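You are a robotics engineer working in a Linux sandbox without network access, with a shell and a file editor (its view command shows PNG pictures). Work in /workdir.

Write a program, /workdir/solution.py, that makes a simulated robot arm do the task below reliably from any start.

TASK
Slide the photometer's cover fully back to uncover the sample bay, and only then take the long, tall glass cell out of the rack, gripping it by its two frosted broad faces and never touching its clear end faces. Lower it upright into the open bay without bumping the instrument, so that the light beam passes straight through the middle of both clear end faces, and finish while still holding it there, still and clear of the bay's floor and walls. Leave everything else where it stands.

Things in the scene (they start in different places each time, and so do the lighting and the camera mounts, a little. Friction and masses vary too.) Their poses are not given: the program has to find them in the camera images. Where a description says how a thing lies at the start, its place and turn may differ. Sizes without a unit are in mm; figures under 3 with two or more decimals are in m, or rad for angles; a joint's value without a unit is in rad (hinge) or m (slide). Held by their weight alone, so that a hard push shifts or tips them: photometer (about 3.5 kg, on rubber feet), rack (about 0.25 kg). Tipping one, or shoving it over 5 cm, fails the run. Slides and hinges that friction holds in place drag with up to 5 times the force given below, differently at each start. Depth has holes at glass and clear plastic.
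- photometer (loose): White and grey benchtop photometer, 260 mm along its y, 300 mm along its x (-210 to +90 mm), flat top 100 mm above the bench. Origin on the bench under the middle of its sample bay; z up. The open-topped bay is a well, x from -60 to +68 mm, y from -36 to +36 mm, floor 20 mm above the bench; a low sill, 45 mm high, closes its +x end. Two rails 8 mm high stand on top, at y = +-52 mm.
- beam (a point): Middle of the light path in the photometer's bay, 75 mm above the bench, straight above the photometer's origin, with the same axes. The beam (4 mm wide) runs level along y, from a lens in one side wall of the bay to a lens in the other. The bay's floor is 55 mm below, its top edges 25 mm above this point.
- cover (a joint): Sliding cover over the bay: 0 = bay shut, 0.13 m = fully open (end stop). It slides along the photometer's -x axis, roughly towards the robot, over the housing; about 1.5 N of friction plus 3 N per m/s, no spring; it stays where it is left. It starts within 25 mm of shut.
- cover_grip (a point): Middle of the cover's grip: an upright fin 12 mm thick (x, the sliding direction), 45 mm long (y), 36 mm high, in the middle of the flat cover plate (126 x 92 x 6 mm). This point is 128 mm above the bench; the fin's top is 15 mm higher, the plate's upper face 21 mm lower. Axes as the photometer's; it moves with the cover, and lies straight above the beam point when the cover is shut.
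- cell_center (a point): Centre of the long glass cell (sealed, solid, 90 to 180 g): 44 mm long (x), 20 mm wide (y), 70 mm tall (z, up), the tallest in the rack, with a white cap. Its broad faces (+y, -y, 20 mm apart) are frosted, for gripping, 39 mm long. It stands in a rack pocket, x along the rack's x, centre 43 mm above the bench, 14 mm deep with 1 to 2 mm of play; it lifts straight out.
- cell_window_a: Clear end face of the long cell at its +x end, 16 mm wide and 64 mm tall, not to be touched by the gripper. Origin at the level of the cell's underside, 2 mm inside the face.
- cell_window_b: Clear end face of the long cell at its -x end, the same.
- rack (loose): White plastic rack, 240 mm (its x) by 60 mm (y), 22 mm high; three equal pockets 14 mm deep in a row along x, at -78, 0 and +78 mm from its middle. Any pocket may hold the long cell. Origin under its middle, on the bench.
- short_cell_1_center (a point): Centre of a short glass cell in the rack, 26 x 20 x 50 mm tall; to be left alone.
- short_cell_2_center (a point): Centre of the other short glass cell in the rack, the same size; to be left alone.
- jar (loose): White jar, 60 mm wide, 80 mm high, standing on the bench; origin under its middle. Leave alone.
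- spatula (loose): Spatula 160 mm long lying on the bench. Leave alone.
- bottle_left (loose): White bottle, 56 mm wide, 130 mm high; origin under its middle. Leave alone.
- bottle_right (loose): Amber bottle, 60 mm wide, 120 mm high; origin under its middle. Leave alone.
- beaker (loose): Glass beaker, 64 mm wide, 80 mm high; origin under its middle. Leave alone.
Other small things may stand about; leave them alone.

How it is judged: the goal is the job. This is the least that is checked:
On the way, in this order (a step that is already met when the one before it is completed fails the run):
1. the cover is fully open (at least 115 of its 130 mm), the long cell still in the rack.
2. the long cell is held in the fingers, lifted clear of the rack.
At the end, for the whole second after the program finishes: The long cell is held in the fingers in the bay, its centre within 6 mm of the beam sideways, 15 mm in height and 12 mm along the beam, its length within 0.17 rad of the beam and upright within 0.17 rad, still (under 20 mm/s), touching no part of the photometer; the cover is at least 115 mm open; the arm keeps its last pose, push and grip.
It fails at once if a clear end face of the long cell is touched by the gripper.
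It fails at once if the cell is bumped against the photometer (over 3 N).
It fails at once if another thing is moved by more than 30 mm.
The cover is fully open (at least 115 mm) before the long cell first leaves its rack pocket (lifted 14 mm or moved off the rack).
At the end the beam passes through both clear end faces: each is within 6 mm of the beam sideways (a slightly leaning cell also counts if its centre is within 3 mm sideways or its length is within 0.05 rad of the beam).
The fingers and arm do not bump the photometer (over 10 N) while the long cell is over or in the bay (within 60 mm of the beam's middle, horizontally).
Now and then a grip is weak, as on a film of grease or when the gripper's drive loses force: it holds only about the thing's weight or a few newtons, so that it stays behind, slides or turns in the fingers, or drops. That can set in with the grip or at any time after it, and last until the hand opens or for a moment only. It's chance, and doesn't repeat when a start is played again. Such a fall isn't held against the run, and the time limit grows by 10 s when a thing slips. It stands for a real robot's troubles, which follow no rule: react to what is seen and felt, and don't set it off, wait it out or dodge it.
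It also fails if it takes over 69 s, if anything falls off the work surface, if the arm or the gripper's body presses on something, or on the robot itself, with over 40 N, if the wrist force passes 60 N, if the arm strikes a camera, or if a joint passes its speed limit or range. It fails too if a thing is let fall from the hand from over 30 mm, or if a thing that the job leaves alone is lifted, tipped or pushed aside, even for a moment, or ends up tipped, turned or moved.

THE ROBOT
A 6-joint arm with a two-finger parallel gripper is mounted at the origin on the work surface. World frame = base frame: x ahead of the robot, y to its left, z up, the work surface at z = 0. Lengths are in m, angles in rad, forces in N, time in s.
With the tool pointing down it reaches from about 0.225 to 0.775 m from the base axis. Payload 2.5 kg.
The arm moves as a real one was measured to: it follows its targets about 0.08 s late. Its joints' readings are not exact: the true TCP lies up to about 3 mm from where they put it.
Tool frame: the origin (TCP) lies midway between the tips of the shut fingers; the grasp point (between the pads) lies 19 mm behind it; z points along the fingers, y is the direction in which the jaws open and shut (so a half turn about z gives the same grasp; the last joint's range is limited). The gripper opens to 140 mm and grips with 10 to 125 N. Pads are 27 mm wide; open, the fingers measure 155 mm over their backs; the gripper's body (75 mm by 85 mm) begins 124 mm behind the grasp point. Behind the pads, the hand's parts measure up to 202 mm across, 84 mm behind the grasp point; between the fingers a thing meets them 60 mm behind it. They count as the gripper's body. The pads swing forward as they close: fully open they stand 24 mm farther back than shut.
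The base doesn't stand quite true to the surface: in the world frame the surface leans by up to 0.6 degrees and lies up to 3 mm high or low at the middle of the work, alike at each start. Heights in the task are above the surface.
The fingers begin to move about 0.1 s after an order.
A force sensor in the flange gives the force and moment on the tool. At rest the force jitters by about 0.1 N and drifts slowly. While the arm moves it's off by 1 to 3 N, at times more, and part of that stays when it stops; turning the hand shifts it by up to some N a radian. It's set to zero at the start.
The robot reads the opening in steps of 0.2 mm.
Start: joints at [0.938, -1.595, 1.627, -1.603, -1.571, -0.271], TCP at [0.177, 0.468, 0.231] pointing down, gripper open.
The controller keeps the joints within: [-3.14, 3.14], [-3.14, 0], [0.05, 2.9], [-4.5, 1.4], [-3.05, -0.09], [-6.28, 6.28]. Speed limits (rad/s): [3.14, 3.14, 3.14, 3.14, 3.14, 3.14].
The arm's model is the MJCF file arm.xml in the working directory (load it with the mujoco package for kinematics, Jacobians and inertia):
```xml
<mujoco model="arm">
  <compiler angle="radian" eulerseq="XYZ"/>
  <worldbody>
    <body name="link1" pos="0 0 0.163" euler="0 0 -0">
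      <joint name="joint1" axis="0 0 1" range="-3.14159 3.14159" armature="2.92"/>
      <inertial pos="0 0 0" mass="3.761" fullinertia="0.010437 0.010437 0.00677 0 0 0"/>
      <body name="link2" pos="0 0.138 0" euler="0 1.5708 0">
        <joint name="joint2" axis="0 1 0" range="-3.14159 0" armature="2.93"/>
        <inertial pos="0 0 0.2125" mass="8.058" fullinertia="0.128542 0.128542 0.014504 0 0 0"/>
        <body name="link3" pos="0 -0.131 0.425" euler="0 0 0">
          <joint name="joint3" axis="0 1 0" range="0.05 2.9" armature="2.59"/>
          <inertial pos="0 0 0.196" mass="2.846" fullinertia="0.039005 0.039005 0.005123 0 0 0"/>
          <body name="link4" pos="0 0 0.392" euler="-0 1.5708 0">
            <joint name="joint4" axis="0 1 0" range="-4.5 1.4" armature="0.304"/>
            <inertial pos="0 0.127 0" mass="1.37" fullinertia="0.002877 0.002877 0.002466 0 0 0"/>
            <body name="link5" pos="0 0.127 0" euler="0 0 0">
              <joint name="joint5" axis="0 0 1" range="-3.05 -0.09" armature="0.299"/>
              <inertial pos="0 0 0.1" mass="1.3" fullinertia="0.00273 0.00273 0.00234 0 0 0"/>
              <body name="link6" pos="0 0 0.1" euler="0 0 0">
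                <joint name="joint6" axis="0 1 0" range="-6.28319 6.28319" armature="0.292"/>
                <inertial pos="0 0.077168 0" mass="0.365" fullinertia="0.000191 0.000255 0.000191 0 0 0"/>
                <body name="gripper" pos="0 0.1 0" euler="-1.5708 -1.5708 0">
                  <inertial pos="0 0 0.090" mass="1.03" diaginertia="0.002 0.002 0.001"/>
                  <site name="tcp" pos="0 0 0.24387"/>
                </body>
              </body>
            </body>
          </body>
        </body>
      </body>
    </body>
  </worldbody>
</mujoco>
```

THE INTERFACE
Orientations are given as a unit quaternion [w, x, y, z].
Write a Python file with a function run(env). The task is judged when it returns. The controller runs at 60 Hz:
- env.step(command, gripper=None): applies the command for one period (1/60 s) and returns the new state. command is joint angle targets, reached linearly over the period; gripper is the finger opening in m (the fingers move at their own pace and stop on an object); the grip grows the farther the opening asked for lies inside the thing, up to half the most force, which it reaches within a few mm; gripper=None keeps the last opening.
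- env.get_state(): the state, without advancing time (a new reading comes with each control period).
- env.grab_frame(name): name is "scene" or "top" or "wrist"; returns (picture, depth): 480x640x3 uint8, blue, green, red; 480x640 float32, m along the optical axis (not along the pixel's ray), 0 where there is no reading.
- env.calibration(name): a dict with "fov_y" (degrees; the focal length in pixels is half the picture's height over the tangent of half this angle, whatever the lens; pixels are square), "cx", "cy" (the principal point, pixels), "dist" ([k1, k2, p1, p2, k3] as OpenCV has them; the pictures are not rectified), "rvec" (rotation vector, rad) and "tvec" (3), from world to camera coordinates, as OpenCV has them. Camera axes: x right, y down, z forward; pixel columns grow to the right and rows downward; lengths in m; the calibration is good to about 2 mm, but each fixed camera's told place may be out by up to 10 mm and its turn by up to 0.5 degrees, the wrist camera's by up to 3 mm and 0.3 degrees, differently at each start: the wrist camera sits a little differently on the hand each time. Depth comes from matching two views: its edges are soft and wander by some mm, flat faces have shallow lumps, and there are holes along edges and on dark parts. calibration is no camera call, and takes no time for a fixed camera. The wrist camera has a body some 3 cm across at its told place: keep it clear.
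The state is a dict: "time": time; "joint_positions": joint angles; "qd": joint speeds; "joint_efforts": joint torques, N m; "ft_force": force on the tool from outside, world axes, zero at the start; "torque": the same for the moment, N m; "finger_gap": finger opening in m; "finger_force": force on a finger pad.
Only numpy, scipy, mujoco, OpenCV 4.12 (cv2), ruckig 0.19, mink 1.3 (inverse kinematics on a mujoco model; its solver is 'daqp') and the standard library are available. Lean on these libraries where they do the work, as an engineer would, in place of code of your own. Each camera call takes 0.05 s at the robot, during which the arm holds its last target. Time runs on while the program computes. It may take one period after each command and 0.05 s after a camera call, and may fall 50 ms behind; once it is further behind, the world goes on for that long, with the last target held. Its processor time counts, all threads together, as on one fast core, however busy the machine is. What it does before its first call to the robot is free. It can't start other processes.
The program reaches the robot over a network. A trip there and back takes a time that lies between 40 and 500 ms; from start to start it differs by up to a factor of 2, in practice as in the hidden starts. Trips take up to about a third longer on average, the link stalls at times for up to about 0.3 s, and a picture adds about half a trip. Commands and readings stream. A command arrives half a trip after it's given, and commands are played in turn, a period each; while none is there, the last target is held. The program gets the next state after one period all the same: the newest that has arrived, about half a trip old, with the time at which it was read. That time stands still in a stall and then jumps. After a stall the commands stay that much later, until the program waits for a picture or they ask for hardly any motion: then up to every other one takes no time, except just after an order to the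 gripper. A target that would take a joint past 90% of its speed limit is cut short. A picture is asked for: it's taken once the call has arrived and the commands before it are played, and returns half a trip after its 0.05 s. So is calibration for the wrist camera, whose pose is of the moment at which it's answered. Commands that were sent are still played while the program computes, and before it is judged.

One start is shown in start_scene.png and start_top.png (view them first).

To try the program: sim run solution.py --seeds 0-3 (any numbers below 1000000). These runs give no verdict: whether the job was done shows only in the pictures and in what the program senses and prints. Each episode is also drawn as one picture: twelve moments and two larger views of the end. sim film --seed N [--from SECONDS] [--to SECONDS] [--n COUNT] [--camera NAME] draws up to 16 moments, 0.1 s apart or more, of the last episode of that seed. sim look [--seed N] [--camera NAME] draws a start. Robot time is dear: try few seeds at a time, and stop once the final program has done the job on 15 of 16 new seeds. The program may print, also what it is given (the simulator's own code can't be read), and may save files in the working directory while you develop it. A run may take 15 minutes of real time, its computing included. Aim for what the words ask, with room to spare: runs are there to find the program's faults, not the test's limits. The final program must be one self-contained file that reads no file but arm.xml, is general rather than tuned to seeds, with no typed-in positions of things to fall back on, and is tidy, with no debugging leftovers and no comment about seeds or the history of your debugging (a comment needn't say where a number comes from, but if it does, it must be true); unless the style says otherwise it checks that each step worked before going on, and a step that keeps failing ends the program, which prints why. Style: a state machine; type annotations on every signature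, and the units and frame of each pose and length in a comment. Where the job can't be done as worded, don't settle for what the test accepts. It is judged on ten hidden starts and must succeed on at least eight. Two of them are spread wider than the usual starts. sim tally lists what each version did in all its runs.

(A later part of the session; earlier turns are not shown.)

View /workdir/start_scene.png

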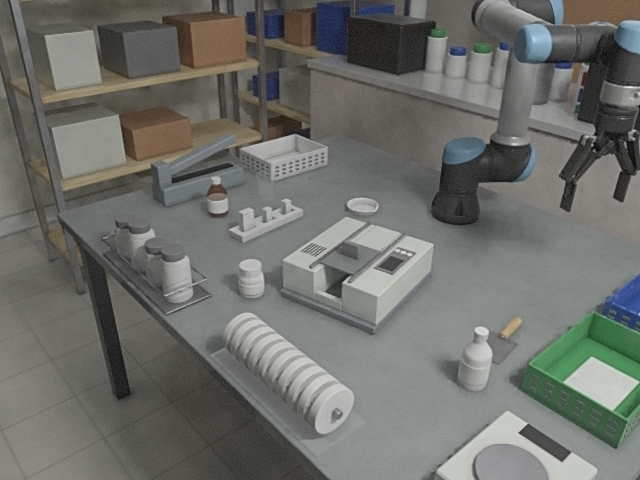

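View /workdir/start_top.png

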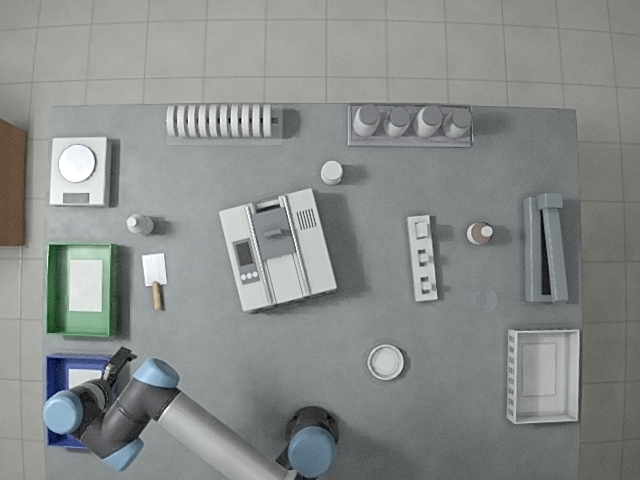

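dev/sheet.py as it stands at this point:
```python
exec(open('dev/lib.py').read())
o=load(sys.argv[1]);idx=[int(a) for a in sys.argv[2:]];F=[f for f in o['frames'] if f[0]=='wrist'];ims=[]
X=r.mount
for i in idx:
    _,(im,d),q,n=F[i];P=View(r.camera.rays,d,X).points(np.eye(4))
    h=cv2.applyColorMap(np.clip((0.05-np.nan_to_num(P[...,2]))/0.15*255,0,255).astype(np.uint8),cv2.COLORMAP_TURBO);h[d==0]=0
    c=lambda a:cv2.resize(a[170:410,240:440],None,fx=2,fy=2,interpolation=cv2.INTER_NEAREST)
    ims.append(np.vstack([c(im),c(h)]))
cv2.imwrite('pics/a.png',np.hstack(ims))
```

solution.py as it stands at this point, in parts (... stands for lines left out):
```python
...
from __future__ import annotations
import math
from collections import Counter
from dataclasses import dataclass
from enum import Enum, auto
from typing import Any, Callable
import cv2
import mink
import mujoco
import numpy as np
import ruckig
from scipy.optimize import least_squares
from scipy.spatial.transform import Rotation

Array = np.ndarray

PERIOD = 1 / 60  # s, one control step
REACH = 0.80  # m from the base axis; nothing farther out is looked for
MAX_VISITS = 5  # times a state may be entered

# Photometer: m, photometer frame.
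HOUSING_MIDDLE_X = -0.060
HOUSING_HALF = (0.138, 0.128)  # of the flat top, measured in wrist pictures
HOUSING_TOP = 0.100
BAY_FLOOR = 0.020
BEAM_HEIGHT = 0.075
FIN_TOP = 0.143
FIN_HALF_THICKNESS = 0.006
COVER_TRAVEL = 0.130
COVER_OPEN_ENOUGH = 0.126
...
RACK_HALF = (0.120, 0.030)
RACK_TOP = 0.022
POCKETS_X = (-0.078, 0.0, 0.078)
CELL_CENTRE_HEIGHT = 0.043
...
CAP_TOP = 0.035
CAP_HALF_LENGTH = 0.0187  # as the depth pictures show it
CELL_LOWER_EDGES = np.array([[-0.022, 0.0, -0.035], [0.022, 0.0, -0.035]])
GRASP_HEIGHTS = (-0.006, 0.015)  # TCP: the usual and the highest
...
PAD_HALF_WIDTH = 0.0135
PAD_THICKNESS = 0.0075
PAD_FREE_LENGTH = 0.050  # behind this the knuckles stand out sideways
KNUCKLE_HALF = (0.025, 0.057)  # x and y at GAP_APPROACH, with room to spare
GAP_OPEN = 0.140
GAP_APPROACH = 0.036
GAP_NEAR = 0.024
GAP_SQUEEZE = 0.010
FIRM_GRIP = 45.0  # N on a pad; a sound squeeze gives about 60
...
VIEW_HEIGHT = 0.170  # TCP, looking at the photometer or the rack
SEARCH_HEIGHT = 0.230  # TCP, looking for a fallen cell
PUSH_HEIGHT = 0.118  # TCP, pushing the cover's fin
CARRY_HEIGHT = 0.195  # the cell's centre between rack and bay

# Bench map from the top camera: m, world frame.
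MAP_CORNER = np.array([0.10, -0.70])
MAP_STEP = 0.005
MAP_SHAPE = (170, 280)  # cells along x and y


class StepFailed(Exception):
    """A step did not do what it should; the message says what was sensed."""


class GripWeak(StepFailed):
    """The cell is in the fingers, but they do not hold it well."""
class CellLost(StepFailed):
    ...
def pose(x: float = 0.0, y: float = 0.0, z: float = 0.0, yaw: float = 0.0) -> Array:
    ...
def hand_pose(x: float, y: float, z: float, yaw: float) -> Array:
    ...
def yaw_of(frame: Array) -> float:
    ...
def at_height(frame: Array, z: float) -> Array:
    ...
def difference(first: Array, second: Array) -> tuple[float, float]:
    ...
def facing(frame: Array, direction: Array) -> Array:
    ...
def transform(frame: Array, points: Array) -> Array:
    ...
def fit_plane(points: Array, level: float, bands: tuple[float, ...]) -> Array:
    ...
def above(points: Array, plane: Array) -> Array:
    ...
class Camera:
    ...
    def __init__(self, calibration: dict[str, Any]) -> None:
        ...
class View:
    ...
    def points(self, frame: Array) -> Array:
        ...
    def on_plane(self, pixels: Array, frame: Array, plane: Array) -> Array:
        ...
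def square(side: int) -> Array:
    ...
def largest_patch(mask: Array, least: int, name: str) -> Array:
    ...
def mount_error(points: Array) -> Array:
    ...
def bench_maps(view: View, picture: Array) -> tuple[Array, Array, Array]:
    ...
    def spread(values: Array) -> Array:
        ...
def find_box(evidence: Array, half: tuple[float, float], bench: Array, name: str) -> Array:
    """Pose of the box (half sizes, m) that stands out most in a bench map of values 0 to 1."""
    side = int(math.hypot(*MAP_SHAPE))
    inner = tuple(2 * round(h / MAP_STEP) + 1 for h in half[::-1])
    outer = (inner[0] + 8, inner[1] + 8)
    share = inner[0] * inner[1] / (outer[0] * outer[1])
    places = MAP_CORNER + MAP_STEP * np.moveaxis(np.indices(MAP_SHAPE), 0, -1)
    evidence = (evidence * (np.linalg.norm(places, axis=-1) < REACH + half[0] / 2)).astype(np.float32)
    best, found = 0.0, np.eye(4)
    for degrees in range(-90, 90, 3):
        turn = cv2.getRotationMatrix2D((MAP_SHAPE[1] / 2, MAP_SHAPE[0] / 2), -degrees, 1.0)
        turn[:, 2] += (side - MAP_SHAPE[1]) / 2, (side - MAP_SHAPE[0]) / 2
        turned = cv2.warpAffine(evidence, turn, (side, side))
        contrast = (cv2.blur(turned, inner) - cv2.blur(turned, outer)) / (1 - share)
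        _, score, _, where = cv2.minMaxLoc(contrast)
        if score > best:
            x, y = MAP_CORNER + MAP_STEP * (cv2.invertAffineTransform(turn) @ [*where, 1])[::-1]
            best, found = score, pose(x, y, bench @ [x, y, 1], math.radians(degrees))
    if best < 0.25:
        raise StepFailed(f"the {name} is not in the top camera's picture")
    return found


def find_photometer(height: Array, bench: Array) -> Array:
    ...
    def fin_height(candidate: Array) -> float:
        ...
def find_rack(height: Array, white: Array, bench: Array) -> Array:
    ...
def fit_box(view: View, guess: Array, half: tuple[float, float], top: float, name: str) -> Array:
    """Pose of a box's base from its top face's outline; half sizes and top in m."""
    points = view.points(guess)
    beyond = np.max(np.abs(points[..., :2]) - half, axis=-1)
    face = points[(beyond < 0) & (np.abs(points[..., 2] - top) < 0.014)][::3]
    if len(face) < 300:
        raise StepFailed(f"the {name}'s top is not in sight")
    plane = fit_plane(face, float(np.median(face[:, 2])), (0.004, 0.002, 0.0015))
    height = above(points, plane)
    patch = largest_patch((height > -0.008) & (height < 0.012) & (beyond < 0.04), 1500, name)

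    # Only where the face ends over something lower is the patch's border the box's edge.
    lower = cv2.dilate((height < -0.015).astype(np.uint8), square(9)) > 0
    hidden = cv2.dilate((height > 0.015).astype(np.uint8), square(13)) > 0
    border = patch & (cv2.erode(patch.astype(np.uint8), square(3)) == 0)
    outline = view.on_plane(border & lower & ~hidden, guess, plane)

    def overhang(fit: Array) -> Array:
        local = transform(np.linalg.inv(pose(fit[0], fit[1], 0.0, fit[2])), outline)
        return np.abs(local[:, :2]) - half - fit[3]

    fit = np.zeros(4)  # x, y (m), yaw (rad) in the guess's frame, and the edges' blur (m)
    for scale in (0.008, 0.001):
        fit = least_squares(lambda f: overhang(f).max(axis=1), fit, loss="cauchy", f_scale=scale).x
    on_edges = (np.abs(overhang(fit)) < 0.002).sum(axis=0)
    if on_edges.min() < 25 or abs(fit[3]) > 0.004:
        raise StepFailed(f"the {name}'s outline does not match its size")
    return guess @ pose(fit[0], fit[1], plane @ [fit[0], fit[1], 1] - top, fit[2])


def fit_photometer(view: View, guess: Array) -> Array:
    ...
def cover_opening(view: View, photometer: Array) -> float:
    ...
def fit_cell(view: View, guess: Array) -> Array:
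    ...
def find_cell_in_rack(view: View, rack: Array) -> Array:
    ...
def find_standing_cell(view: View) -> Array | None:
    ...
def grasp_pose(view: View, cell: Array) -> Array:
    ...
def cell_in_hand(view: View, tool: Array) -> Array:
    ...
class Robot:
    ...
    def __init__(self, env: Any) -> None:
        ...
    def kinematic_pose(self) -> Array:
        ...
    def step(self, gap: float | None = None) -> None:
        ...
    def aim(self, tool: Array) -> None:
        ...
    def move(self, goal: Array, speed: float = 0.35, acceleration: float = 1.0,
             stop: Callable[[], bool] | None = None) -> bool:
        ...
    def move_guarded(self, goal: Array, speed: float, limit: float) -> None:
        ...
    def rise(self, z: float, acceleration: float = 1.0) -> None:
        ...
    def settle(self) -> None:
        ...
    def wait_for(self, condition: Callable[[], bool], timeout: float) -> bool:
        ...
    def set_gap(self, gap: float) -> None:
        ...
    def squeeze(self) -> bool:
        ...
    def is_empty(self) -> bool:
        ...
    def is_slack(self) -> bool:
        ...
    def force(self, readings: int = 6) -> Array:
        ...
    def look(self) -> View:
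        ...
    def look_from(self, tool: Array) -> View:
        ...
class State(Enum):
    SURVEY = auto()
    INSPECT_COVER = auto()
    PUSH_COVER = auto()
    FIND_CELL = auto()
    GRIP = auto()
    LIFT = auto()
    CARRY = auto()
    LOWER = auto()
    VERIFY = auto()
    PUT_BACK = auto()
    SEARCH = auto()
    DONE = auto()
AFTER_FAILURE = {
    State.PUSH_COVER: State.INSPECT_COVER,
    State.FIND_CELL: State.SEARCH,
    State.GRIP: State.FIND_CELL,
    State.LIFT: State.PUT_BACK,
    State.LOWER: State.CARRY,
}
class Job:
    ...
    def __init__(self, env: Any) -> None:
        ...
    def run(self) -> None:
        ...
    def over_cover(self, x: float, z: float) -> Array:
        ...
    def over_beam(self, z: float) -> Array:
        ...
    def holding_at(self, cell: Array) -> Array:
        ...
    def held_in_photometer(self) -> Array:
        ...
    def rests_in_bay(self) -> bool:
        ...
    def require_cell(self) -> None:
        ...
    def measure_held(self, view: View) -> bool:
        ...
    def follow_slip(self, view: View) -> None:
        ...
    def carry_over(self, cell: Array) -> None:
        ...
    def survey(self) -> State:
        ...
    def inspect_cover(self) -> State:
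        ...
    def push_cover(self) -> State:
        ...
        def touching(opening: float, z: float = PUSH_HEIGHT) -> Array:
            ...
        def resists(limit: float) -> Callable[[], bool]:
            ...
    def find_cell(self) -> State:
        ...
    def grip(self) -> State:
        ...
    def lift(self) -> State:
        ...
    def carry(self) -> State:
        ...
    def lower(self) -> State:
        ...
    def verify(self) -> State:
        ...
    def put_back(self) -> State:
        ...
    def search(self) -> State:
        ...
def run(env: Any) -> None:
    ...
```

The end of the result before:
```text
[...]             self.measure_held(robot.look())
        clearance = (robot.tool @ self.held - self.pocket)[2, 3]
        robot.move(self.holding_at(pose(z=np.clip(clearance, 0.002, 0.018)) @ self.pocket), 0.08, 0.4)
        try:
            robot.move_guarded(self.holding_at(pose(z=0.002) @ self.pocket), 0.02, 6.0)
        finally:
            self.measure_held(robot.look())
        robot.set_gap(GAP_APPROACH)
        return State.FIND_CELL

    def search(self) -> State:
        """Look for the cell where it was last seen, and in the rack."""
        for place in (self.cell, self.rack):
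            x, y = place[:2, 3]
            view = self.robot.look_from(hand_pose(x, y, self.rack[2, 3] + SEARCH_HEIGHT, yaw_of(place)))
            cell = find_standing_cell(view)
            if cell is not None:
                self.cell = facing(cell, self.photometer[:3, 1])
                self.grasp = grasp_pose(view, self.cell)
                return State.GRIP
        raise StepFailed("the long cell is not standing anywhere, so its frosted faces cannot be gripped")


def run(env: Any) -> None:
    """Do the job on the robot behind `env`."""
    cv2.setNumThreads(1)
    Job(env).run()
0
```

```bash
cd /workdir; python - <<'E'
exec(open('dev/ed.py').read())
rep("REACH = 0.80  # m from the base axis; nothing farther out is looked for\n","")
rep("MAP_SHAPE = (170, 280)  # cells along x and y\n","MAP_SHAPE = (170, 280)  # cells along x and y\nMAP_RADIUS = 0.87  # from the base axis; what lies farther out is beyond reach\n")
rep("< REACH + half[0] / 2)","< MAP_RADIUS)")
save()
E
cat > dev/f.sh <<'E'
cd /workdir; sim run solution.py --seeds $1 | tee -a dev/final.log | grep -vE " s  (SURVEY|INSPECT_COVER|PUSH_COVER|FIND_CELL|GRIP|LIFT|CARRY|LOWER|VERIFY)$|printed:"
E
bash dev/f.sh 5000-5003; bash dev/f.sh 5004-5007
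```

```text
seed 5000: ran (35.86 s, 0.88 s of it while the program computed)
  peaks (forces smoothed over 0.04 s; joint_speed as a share of its limit): {'wrist_N': 13.44, 'joint_speed': 0.27}
             the cover is 16 mm open
             the cover is 130 mm open
             failed: the fingers have lost their force
     18.6 s  PUT_BACK
             the cell is 0.3 mm and 0.001 rad from its goal
    Done: the cell is held in the beam.
seed 5001: ran (26.4 s, 0.86 s of it while the program computed)
  peaks (forces smoothed over 0.04 s; joint_speed as a share of its limit): {'wrist_N': 8.74, 'joint_speed': 0.5}
             the cover is 7 mm open
             the cover is 129 mm open
             the cell is 0.2 mm and 0.003 rad from its goal
    Done: the cell is held in the beam.
seed 5002: ran (37.23 s, 0.87 s of it while the program computed)
  peaks (forces smoothed over 0.04 s; joint_speed as a share of its limit): {'wrist_N': 9.96, 'joint_speed': 0.56}
             the cover is 19 mm open
             the cover is 129 mm open
             failed: the fingers have lost their force
     19.6 s  PUT_BACK
             the cell is 0.6 mm and 0.010 rad from its goal
    Done: the cell is held in the beam.
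seed 5003: ran (26.52 s, 0.97 s of it while the program computed)
  peaks (forces smoothed over 0.04 s; joint_speed as a share of its limit): {'wrist_N': 5.12, 'joint_speed': 0.29}
             the cover is 7 mm open
             the cover is 130 mm open
             the cell is 0.3 mm and 0.003 rad from its goal
    Done: the cell is held in the beam.
seed 5000 drawn, picture: /workdir/pics/film_29_5000.png
seed 5001 drawn, picture: /workdir/pics/film_29_5001.png
seed 5002 drawn, picture: /workdir/pics/film_29_5002.png
seed 5003 drawn, picture: /workdir/pics/film_29_5003.png
4 run
seed 5004: ran (27.87 s, 0.62 s of it while the program computed)
  peaks (forces smoothed over 0.04 s; joint_speed as a share of its limit): {'wrist_N': 12.54, 'joint_speed': 0.53}
             the cover is 9 mm open
             the cover is 129 mm open
             failed: the rack's outline does not match its size
     13.0 s  SEARCH
             the cell is 0.1 mm and 0.001 rad from its goal
    Done: the cell is held in the beam.
seed 5005: ran (26.12 s, 0.78 s of it while the program computed)
  peaks (forces smoothed over 0.04 s; joint_speed as a share of its limit): {'wrist_N': 8.67, 'joint_speed': 0.51}
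             the cover is 6 mm open
             the cover is 129 mm open
             the cell is 0.4 mm and 0.007 rad from its goal
    Done: the cell is held in the beam.
seed 5006: ran (26.24 s, 0.97 s of it while the program computed)
  peaks (forces smoothed over 0.04 s; joint_speed as a share of its limit): {'wrist_N': 11.47, 'joint_speed': 0.59}
             the cover is 10 mm open
             the cover is 129 mm open
             the cell is 0.1 mm and 0.003 rad from its goal
    Done: the cell is held in the beam.
seed 5007: ran (26.22 s, 0.88 s of it while the program computed)
  peaks (forces smoothed over 0.04 s; joint_speed as a share of its limit): {'wrist_N': 5.56, 'joint_speed': 0.35}
             the cover is 24 mm open
             the cover is 128 mm open
             the cell is 0.0 mm and 0.000 rad from its goal
    Done: the cell is held in the beam.
seed 5004 drawn, picture: /workdir/pics/film_33_5004.png
seed 5005 drawn, picture: /workdir/pics/film_33_5005.png
seed 5006 drawn, picture: /workdir/pics/film_33_5006.png
seed 5007 drawn, picture: /workdir/pics/film_33_5007.png
4 run
```

```bash
cd /workdir; cat solution.py > dev/p2.py; cat >> dev/p2.py <<'E'
def run(env):
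    import pickle
    j=Job(env);j.survey();v=j.robot.look_from(j.rack @ hand_pose(-0.03, 0.0, VIEW_HEIGHT, 0.0));im,_=env.grab_frame('wrist')
    pickle.dump((v.rays,v.depth,v.eye,j.rack,im),open('data/rk.pkl','wb'))
E
sim run dev/p2.py --seeds 5004 | head -1; cat > dev/t11.py <<'E'
import sys,pickle;sys.path.insert(0,'.')
src=open('solution.py').read().replace("    if on_edges.min() <","    print(fit,on_edges,len(outline),plane);im[patch]//=2;im[border&lower&~hidden]=0,0,255;cv2.imwrite('pics/a.png',cv2.resize(im,None,fx=2,fy=2))\n    if on_edges.min() <")
exec(src)
rays,d,eye,rack,im=pickle.load(open('data/rk.pkl','rb'))
print(fit_box(View(rays,d,eye),rack,RACK_HALF,RACK_TOP,'rack'))
E
python dev/t11.py 2>&1 | tail -7
```

View /workdir/pics/a.png

View /workdir/pics/film_33_5004.png

```text
seed 5004: ran (5.36 s, 0.39 s of it while the program computed)
[0. 0. 0. 0.] [0 0] 0 [-0.01221274  0.0137683   0.02614433]
Traceback (most recent call last):
  File "/workdir/dev/t11.py", line 5, in <module>
    print(fit_box(View(rays,d,eye),rack,RACK_HALF,RACK_TOP,'rack'))
          ~~~~~~~^^^^^^^^^^^^^^^^^^^^^^^^^^^^^^^^^^^^^^^^^^^^^^^^^
  File "<string>", line 305, in fit_box
StepFailed: the rack's outline does not match its size
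```

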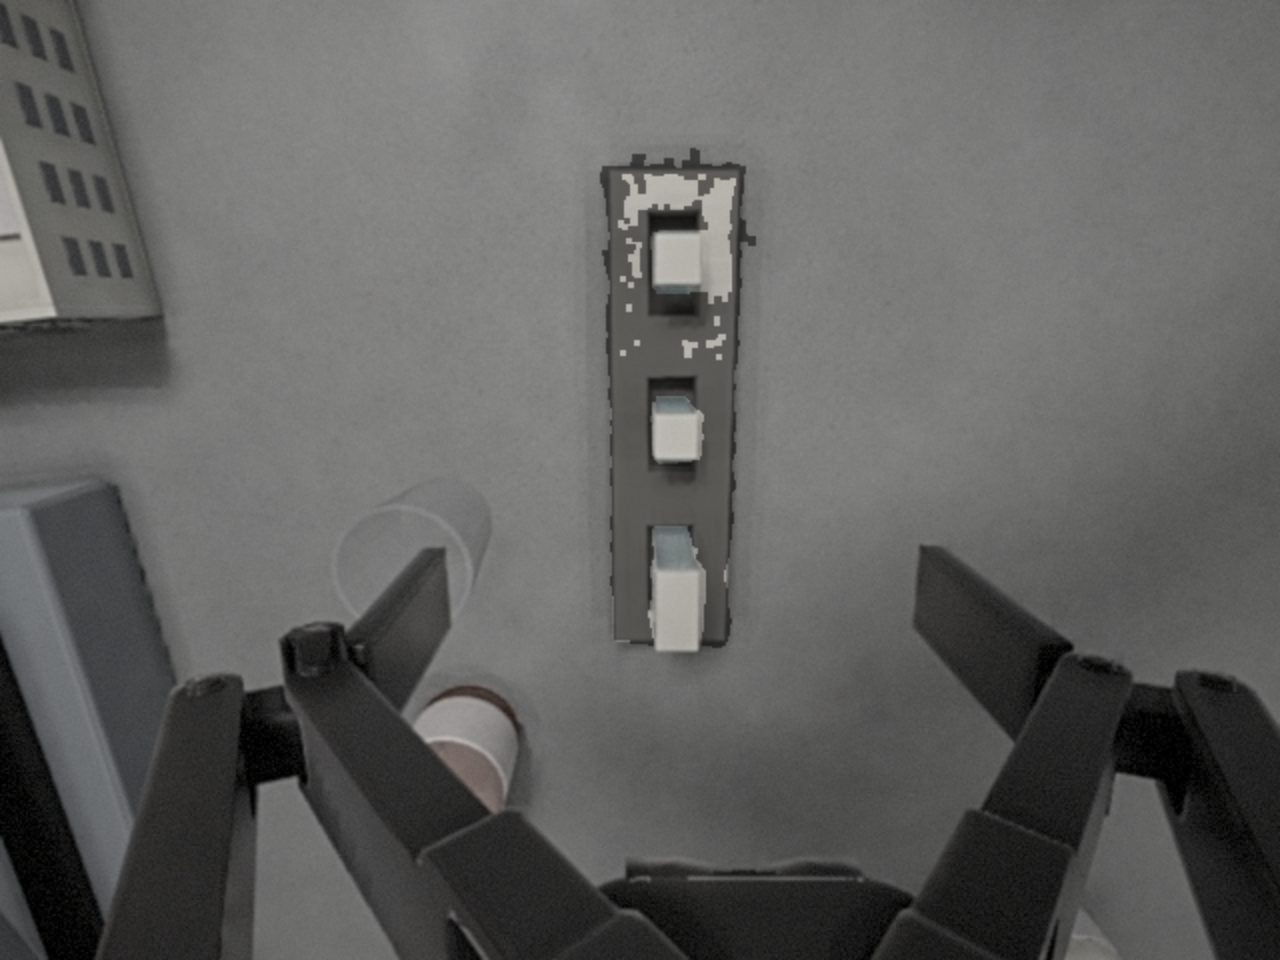

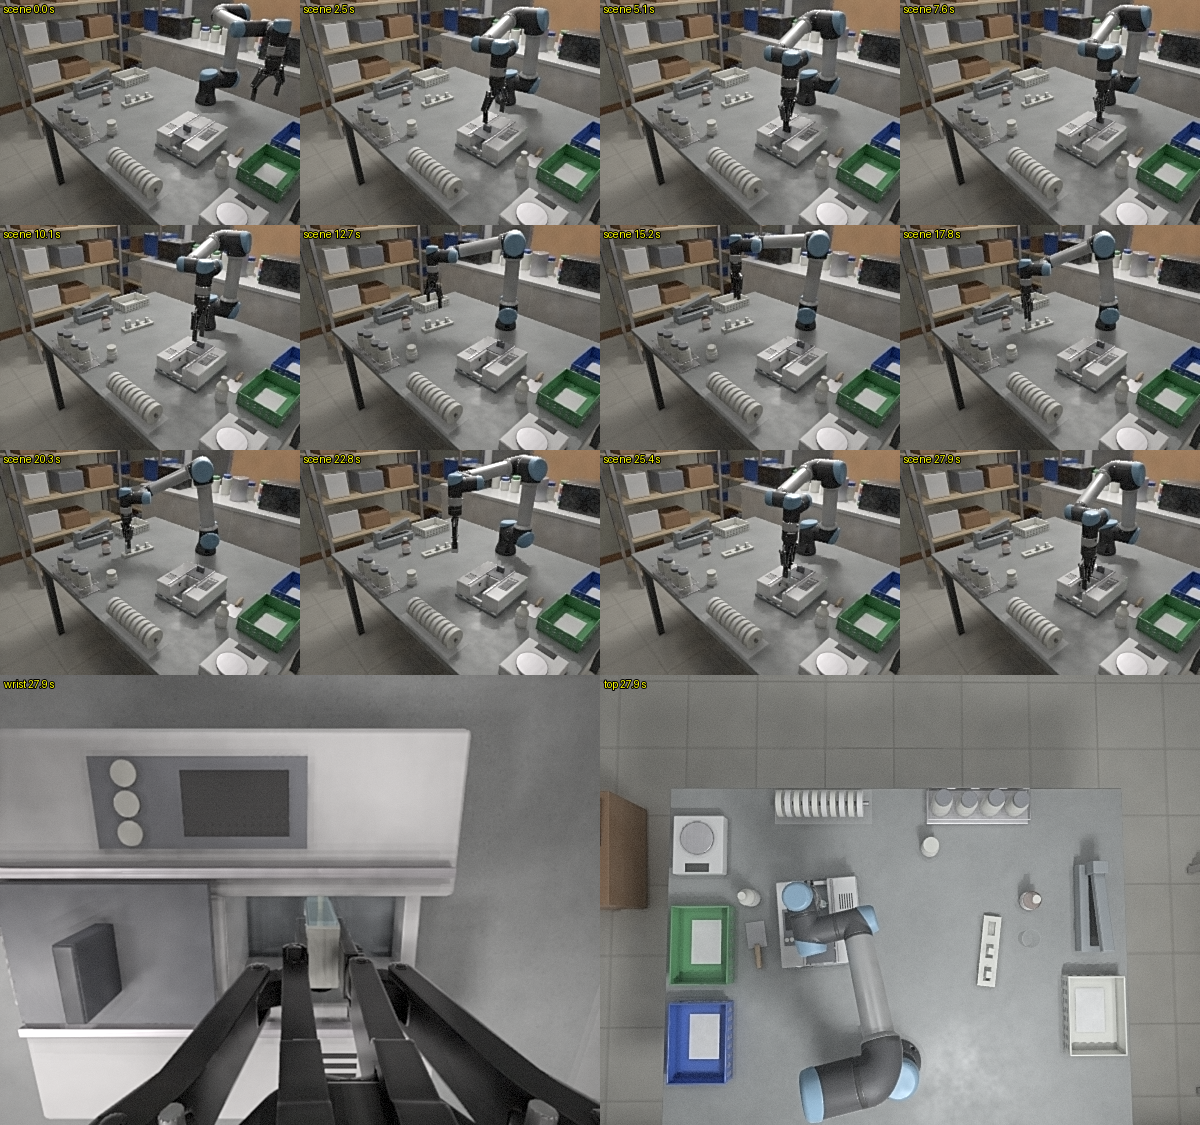

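```bash
cd /workdir; python - <<'E'
exec(open('dev/ed.py').read())
rep('''    face = points[(beyond < 0) & (np.abs(points[..., 2] - top) < 0.014)][::3]
''','''    z = points[..., 2]
    bench = np.median(z[(beyond > 0.03) & (np.abs(z) < 0.05)])  # the guess's height is rough
    face = points[(beyond < 0) & (np.abs(z - bench - top) < 0.010)][::3]
''')
save()
E
python dev/t11.py | tail -5; cat > dev/t12.py <<'E'
exec(open('dev/lib.py').read())
np.set_printoptions(precision=1);rng=np.random.default_rng(0);worst=np.zeros((2,4));bad=0;n=0
for fn in sorted(glob.glob('data/r_*'))[2:]:
    o=load(fn);F=[f for f in o['frames'] if f[0]=='wrist'];X=np.linalg.inv(fk(o['log'][0][0]))@Camera(o['cal']['wrist']).told_pose
    for k,(i,fit) in enumerate(((1,lambda v,g:fit_photometer(v,g)),(3,lambda v,g:fit_box(v,g,RACK_HALF,RACK_TOP,'rack')))):
        T=fk(F[i][2]);v=View(r.camera.rays,F[i][1][1],T@X)
        ref=fit(v,pose(*T[:2,3],0,yaw_of(T)-(1-k)*math.pi/2)@pose(.03))
        for _ in range(6):
            a=rng.uniform(0,7);n+=1
            try:
                d=np.linalg.inv(ref)@fit(v,ref@pose(.028*math.cos(a),.028*math.sin(a),rng.uniform(-.025,.025),rng.uniform(-.08,.08)))
                e=abs(np.r_[d[:3,3],yaw_of(d)])*1e3;worst[k]=np.maximum(worst[k],e)
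                if e[:3].max()>1.5:print(fn,k,e)
            except StepFailed as e:bad+=1;print(fn,a,e)
print(worst,bad,n)
E
python dev/t12.py
```

```text
[-0.0051919  -0.00483817  0.00591813 -0.00051529] [ 94 518] 681 [0.00068888 0.00235583 0.03763183]
[[-0.99512309 -0.09864095  0.          0.37408454]
 [ 0.09864095 -0.99512309  0.         -0.31360483]
 [ 0.          0.          1.          0.00213758]
 [ 0.          0.          0.          1.        ]]
[[0.1 0.1 0.2 0.4]
 [0.3 0.1 0.3 1. ]] 0 156
```

```bash
cd /workdir; rm dev/final.log; md5sum solution.py; bash dev/f.sh 7100-7103; bash dev/f.sh 7104-7107
```

```text
95c3278b21459c0c74d7d2c30dddc681  solution.py
seed 7100: ran (25.97 s, 0.67 s of it while the program computed)
  peaks (forces smoothed over 0.04 s; joint_speed as a share of its limit): {'wrist_N': 12.04, 'joint_speed': 0.29}
             the cover is 23 mm open
             the cover is 130 mm open
             the cell is 0.3 mm and 0.005 rad from its goal
    Done: the cell is held in the beam.
seed 7101: ran (26.42 s, 0.49 s of it while the program computed)
  peaks (forces smoothed over 0.04 s; joint_speed as a share of its limit): {'wrist_N': 9.47, 'joint_speed': 0.56}
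             the cover is 23 mm open
             the cover is 129 mm open
             the cell is 0.3 mm and 0.003 rad from its goal
    Done: the cell is held in the beam.
seed 7102: ran (26.05 s, 0.42 s of it while the program computed)
  peaks (forces smoothed over 0.04 s; joint_speed as a share of its limit): {'wrist_N': 5.75, 'joint_speed': 0.32}
             the cover is 5 mm open
             the cover is 129 mm open
             the cell is 0.2 mm and 0.002 rad from its goal
    Done: the cell is held in the beam.
seed 7103: ran (24.98 s, 0.36 s of it while the program computed)
  peaks (forces smoothed over 0.04 s; joint_speed as a share of its limit): {'wrist_N': 7.56, 'joint_speed': 0.61}
             the cover is 24 mm open
             the cover is 129 mm open
             the cell is 0.1 mm and 0.004 rad from its goal
    Done: the cell is held in the beam.
seed 7100 drawn, picture: /workdir/pics/film_38_7100.png
seed 7101 drawn, picture: /workdir/pics/film_38_7101.png
seed 7102 drawn, picture: /workdir/pics/film_38_7102.png
seed 7103 drawn, picture: /workdir/pics/film_38_7103.png
4 run
seed 7104: ran (25.74 s, 0.81 s of it while the program computed)
  peaks (forces smoothed over 0.04 s; joint_speed as a share of its limit): {'wrist_N': 6.87, 'joint_speed': 0.28}
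             the cover is 15 mm open
             the cover is 128 mm open
             the cell is 0.5 mm and 0.005 rad from its goal
    Done: the cell is held in the beam.
seed 7105: ran (27.08 s, 1.1 s of it while the program computed)
  peaks (forces smoothed over 0.04 s; joint_speed as a share of its limit): {'wrist_N': 8.64, 'joint_speed': 0.55}
             the cover is 17 mm open
             the cover is 129 mm open
             the cell is 0.4 mm and 0.008 rad from its goal
    Done: the cell is held in the beam.
seed 7106: ran (25.7 s, 0.94 s of it while the program computed)
  peaks (forces smoothed over 0.04 s; joint_speed as a share of its limit): {'wrist_N': 7.7, 'joint_speed': 0.32}
             the cover is 11 mm open
             the cover is 129 mm open
             the cell is 0.2 mm and 0.001 rad from its goal
    Done: the cell is held in the beam.
seed 7107: ran (26.67 s, 1.0 s of it while the program computed)
  peaks (forces smoothed over 0.04 s; joint_speed as a share of its limit): {'wrist_N': 10.43, 'joint_speed': 0.39}
             the cover is 5 mm open
             the cover is 130 mm open
             the cell is 0.8 mm and 0.008 rad from its goal
    Done: the cell is held in the beam.
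seed 7104 drawn, picture: /workdir/pics/film_42_7104.png
seed 7105 drawn, picture: /workdir/pics/film_42_7105.png
seed 7106 drawn, picture: /workdir/pics/film_42_7106.png
seed 7107 drawn, picture: /workdir/pics/film_42_7107.png
4 run
```

```bash
cd /workdir; bash dev/f.sh 7108-7111; bash dev/f.sh 7112-7115; python - <<'E'
import cv2,glob,numpy as np
W=[];T=[]
for s in range(7100,7116):
    im=cv2.imread(glob.glob('pics/film_*_%d.png'%s)[0]);W.append(cv2.resize(im[865:1025,240:400],None,fx=1.5,fy=1.5,interpolation=cv2.INTER_CUBIC));T.append(im[770:1090,680:1140])
cv2.imwrite('pics/a.png',np.vstack([np.hstack(W[i:i+8]) for i in(0,8)]));cv2.imwrite('pics/b.png',np.vstack([np.hstack(T[i:i+4]) for i in range(0,16,4)]))
E
```

View /workdir/pics/a.png

View /workdir/pics/b.png

```text
seed 7108: ran (26.77 s, 0.91 s of it while the program computed)
  peaks (forces smoothed over 0.04 s; joint_speed as a share of its limit): {'wrist_N': 14.16, 'joint_speed': 0.29}
             the cover is 18 mm open
             the cover is 129 mm open
             the cell is 0.1 mm and 0.002 rad from its goal
    Done: the cell is held in the beam.
seed 7109: ran (26.29 s, 1.67 s of it while the program computed)
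  peaks (forces smoothed over 0.04 s; joint_speed as a share of its limit): {'wrist_N': 10.69, 'joint_speed': 0.3}
             the cover is 21 mm open
             the cover is 129 mm open
             the cell is 0.0 mm and 0.000 rad from its goal
    Done: the cell is held in the beam.
seed 7110: ran (26.68 s, 1.17 s of it while the program computed)
  peaks (forces smoothed over 0.04 s; joint_speed as a share of its limit): {'wrist_N': 9.87, 'joint_speed': 0.29}
             the cover is 20 mm open
             the cover is 129 mm open
             the cell is 0.3 mm and 0.003 rad from its goal
    Done: the cell is held in the beam.
seed 7111: ran (25.12 s, 0.57 s of it while the program computed)
  peaks (forces smoothed over 0.04 s; joint_speed as a share of its limit): {'wrist_N': 7.83, 'joint_speed': 0.49}
             the cover is 17 mm open
             the cover is 129 mm open
             the cell is 0.1 mm and 0.005 rad from its goal
    Done: the cell is held in the beam.
seed 7108 drawn, picture: /workdir/pics/film_46_7108.png
seed 7109 drawn, picture: /workdir/pics/film_46_7109.png
seed 7110 drawn, picture: /workdir/pics/film_46_7110.png
seed 7111 drawn, picture: /workdir/pics/film_46_7111.png
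4 run
seed 7112: ran (26.77 s, 1.5 s of it while the program computed)
  peaks (forces smoothed over 0.04 s; joint_speed as a share of its limit): {'wrist_N': 11.4, 'joint_speed': 0.48}
             the cover is 13 mm open
             the cover is 129 mm open
             the cell is 0.5 mm and 0.002 rad from its goal
    Done: the cell is held in the beam.
seed 7113: ran (26.42 s, 1.15 s of it while the program computed)
  peaks (forces smoothed over 0.04 s; joint_speed as a share of its limit): {'wrist_N': 13.27, 'joint_speed': 0.24}
             the cover is 12 mm open
             the cover is 129 mm open
             the cell is 0.5 mm and 0.009 rad from its goal
    Done: the cell is held in the beam.
seed 7114: ran (26.32 s, 1.41 s of it while the program computed)
  peaks (forces smoothed over 0.04 s; joint_speed as a share of its limit): {'wrist_N': 5.59, 'joint_speed': 0.4}
             the cover is 17 mm open
             the cover is 129 mm open
             the cell is 0.1 mm and 0.004 rad from its goal
    Done: the cell is held in the beam.
seed 7115: ran (26.43 s, 1.32 s of it while the program computed)
  peaks (forces smoothed over 0.04 s; joint_speed as a share of its limit): {'wrist_N': 5.65, 'joint_speed': 0.33}
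             the cover is 13 mm open
             the cover is 129 mm open
             the cell is 0.2 mm and 0.001 rad from its goal
    Done: the cell is held in the beam.
seed 7112 drawn, picture: /workdir/pics/film_50_7112.png
seed 7113 drawn, picture: /workdir/pics/film_50_7113.png
seed 7114 drawn, picture: /workdir/pics/film_50_7114.png
seed 7115 drawn, picture: /workdir/pics/film_50_7115.png
4 run
```

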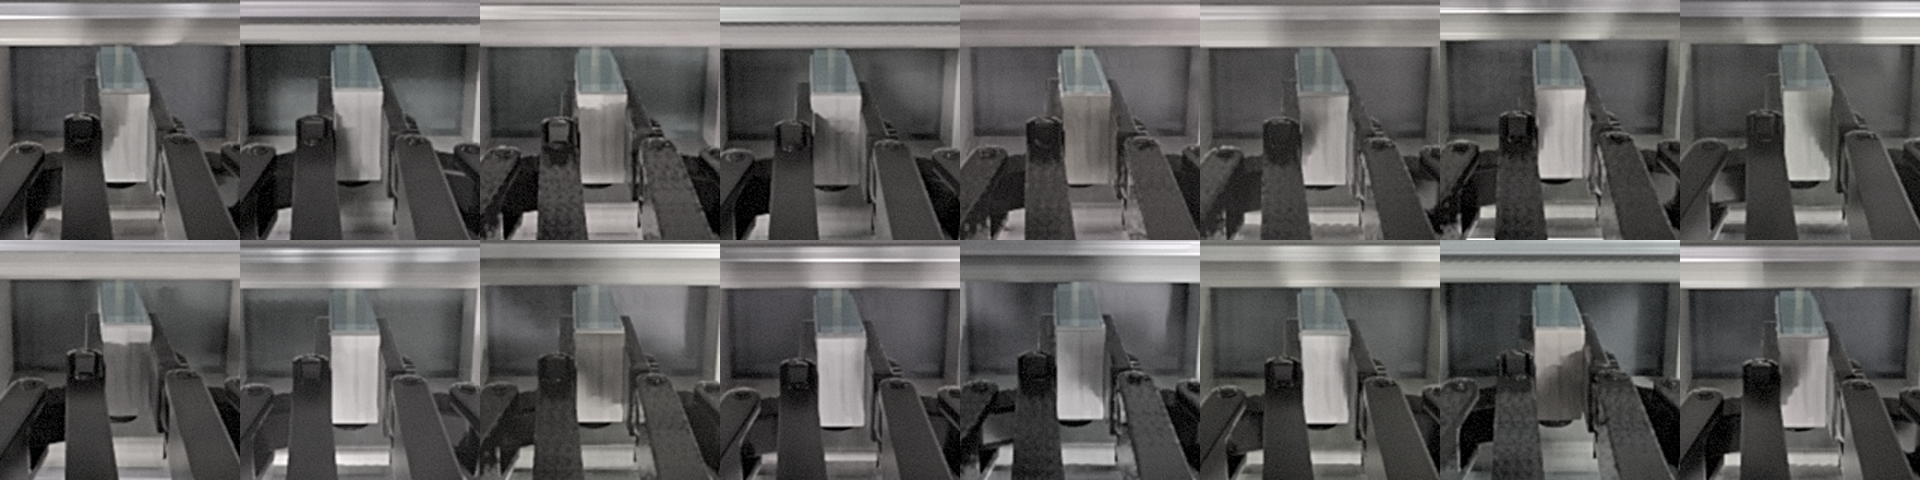

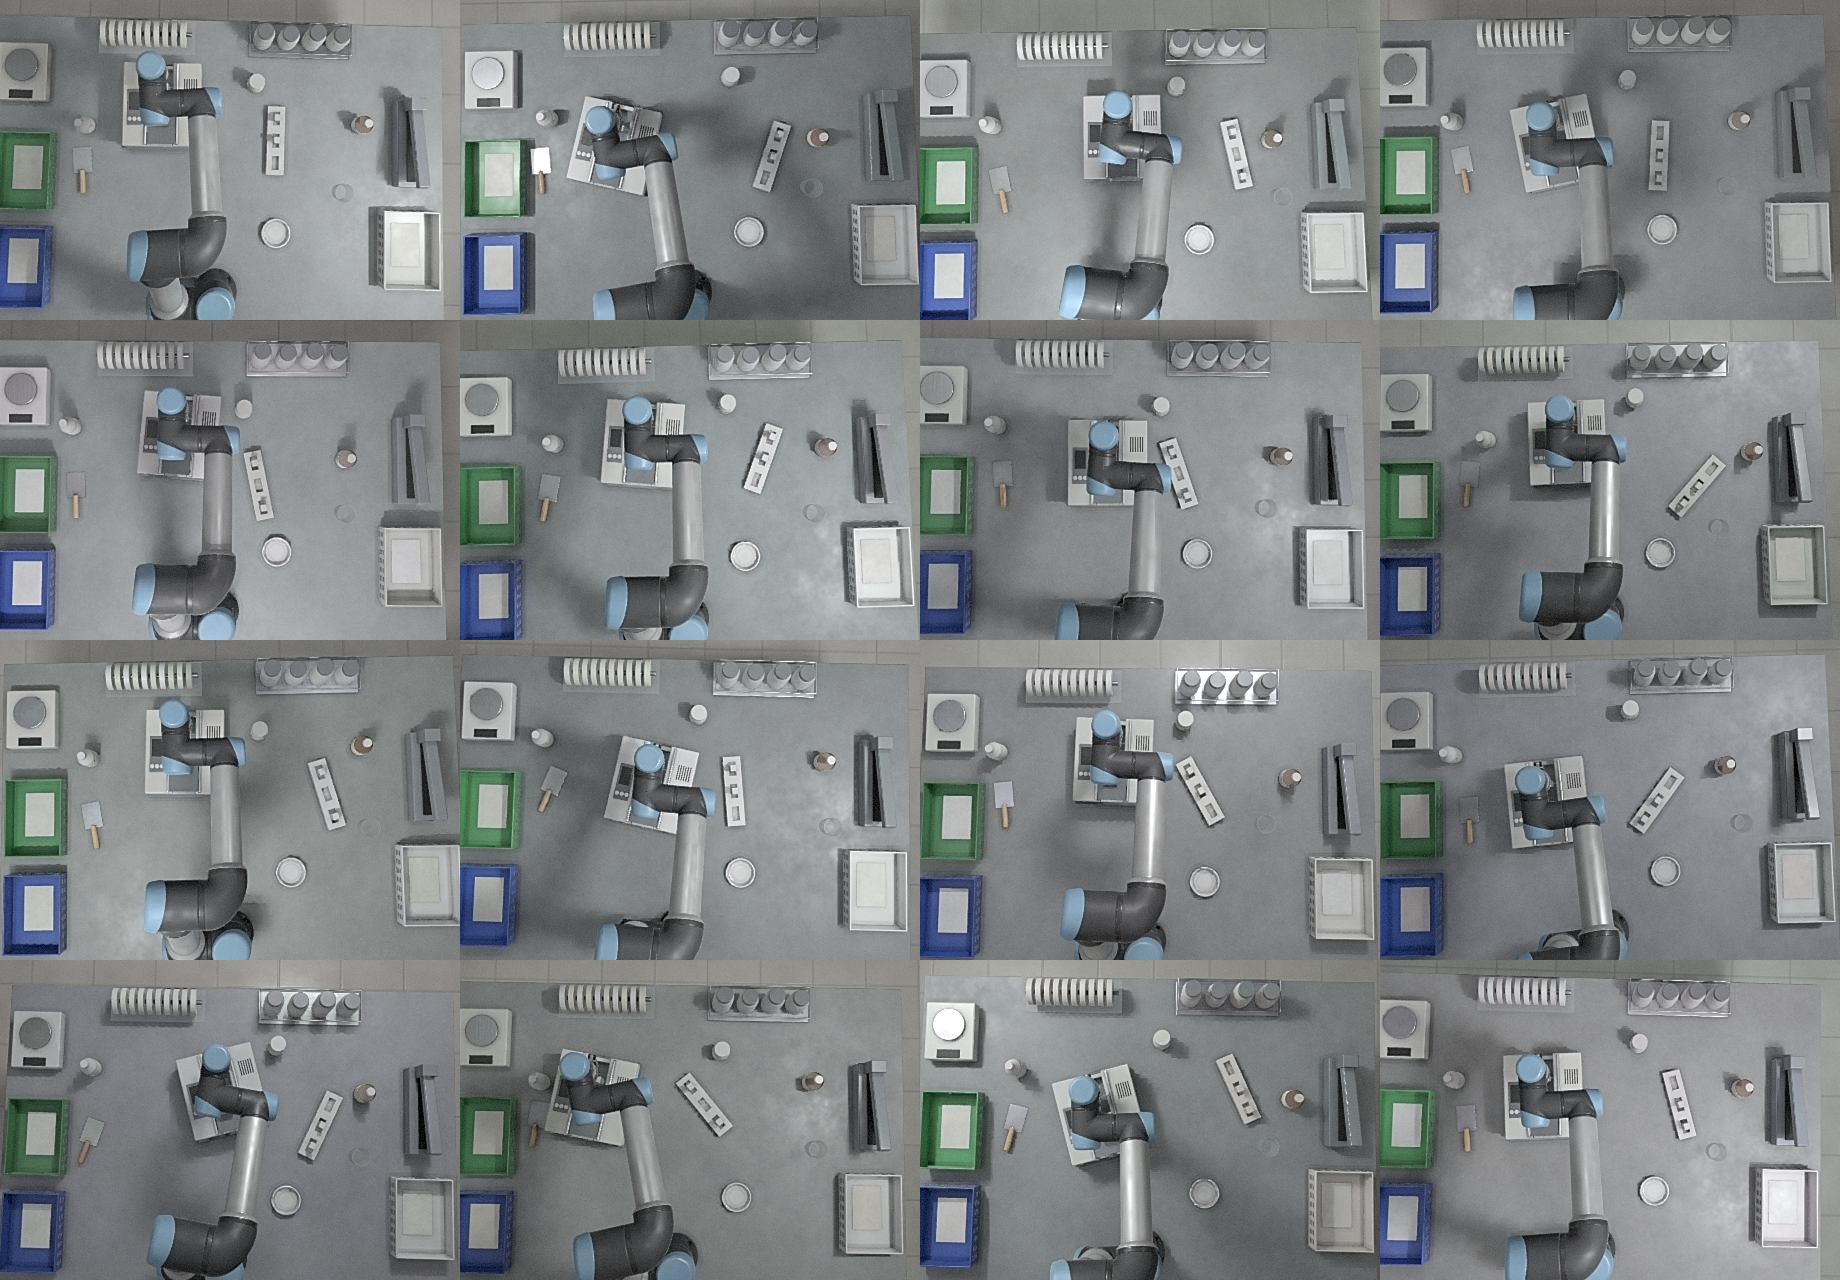

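```bash
cd /workdir; md5sum solution.py; grep -nE "DBG|seed|pickle|open\(" solution.py; python - <<'E'
import ast
t=ast.parse(open('solution.py').read())
print([n.name for n in ast.walk(t) if isinstance(n,ast.FunctionDef) and (n.returns is None or any(a.annotation is None and a.arg!='self' for a in n.args.args))])
E
sim tally solution.py; rm -rf data __pycache__
```

```text
95c3278b21459c0c74d7d2c30dddc681  solution.py
[]
version 1, dev/grab.py: 8 runs, on seeds 0-7; peak wrist force 0 N, highest fall 0 mm, largest shift of a thing to be left alone 0 mm
version 2, dev/p1.py: 2 runs, on seeds 0-1; peak wrist force 4 N, highest fall 0 mm, largest shift of a thing to be left alone 0 mm
version 3, dev/rec.py: 2 runs, on seeds 0-1; peak wrist force 9 N, highest fall 0 mm, largest shift of a thing to be left alone 0 mm
version 4, dev/rec.py: 2 runs, on seeds 0-1; peak wrist force 15 N, highest fall 0 mm, largest shift of a thing to be left alone 0 mm
version 5, dev/rec.py: 5 runs, on seeds 119-123; peak wrist force 12 N, highest fall 0 mm, largest shift of a thing to be left alone 0 mm
version 6, dev/inj.py: 5 runs, on seeds 103-104,109,114; peak wrist force 12 N, highest fall 11 mm, largest shift of a thing to be left alone 0 mm
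version 7, dev/inj.py: 1 runs, on seeds 121; peak wrist force 6 N, highest fall 22 mm, largest shift of a thing to be left alone 0 mm
version 8, solution.py: 8 runs, on seeds 5000-5007; peak wrist force 13 N, highest fall 0 mm, largest shift of a thing to be left alone 0 mm
version 9, dev/p2.py: 1 runs, on seeds 5004; peak wrist force 4 N, highest fall 0 mm, largest shift of a thing to be left alone 0 mm
version 10, solution.py as it stands: 16 runs, on seeds 7100-7115; peak wrist force 14 N, highest fall 0 mm, largest shift of a thing to be left alone 0 mm
```

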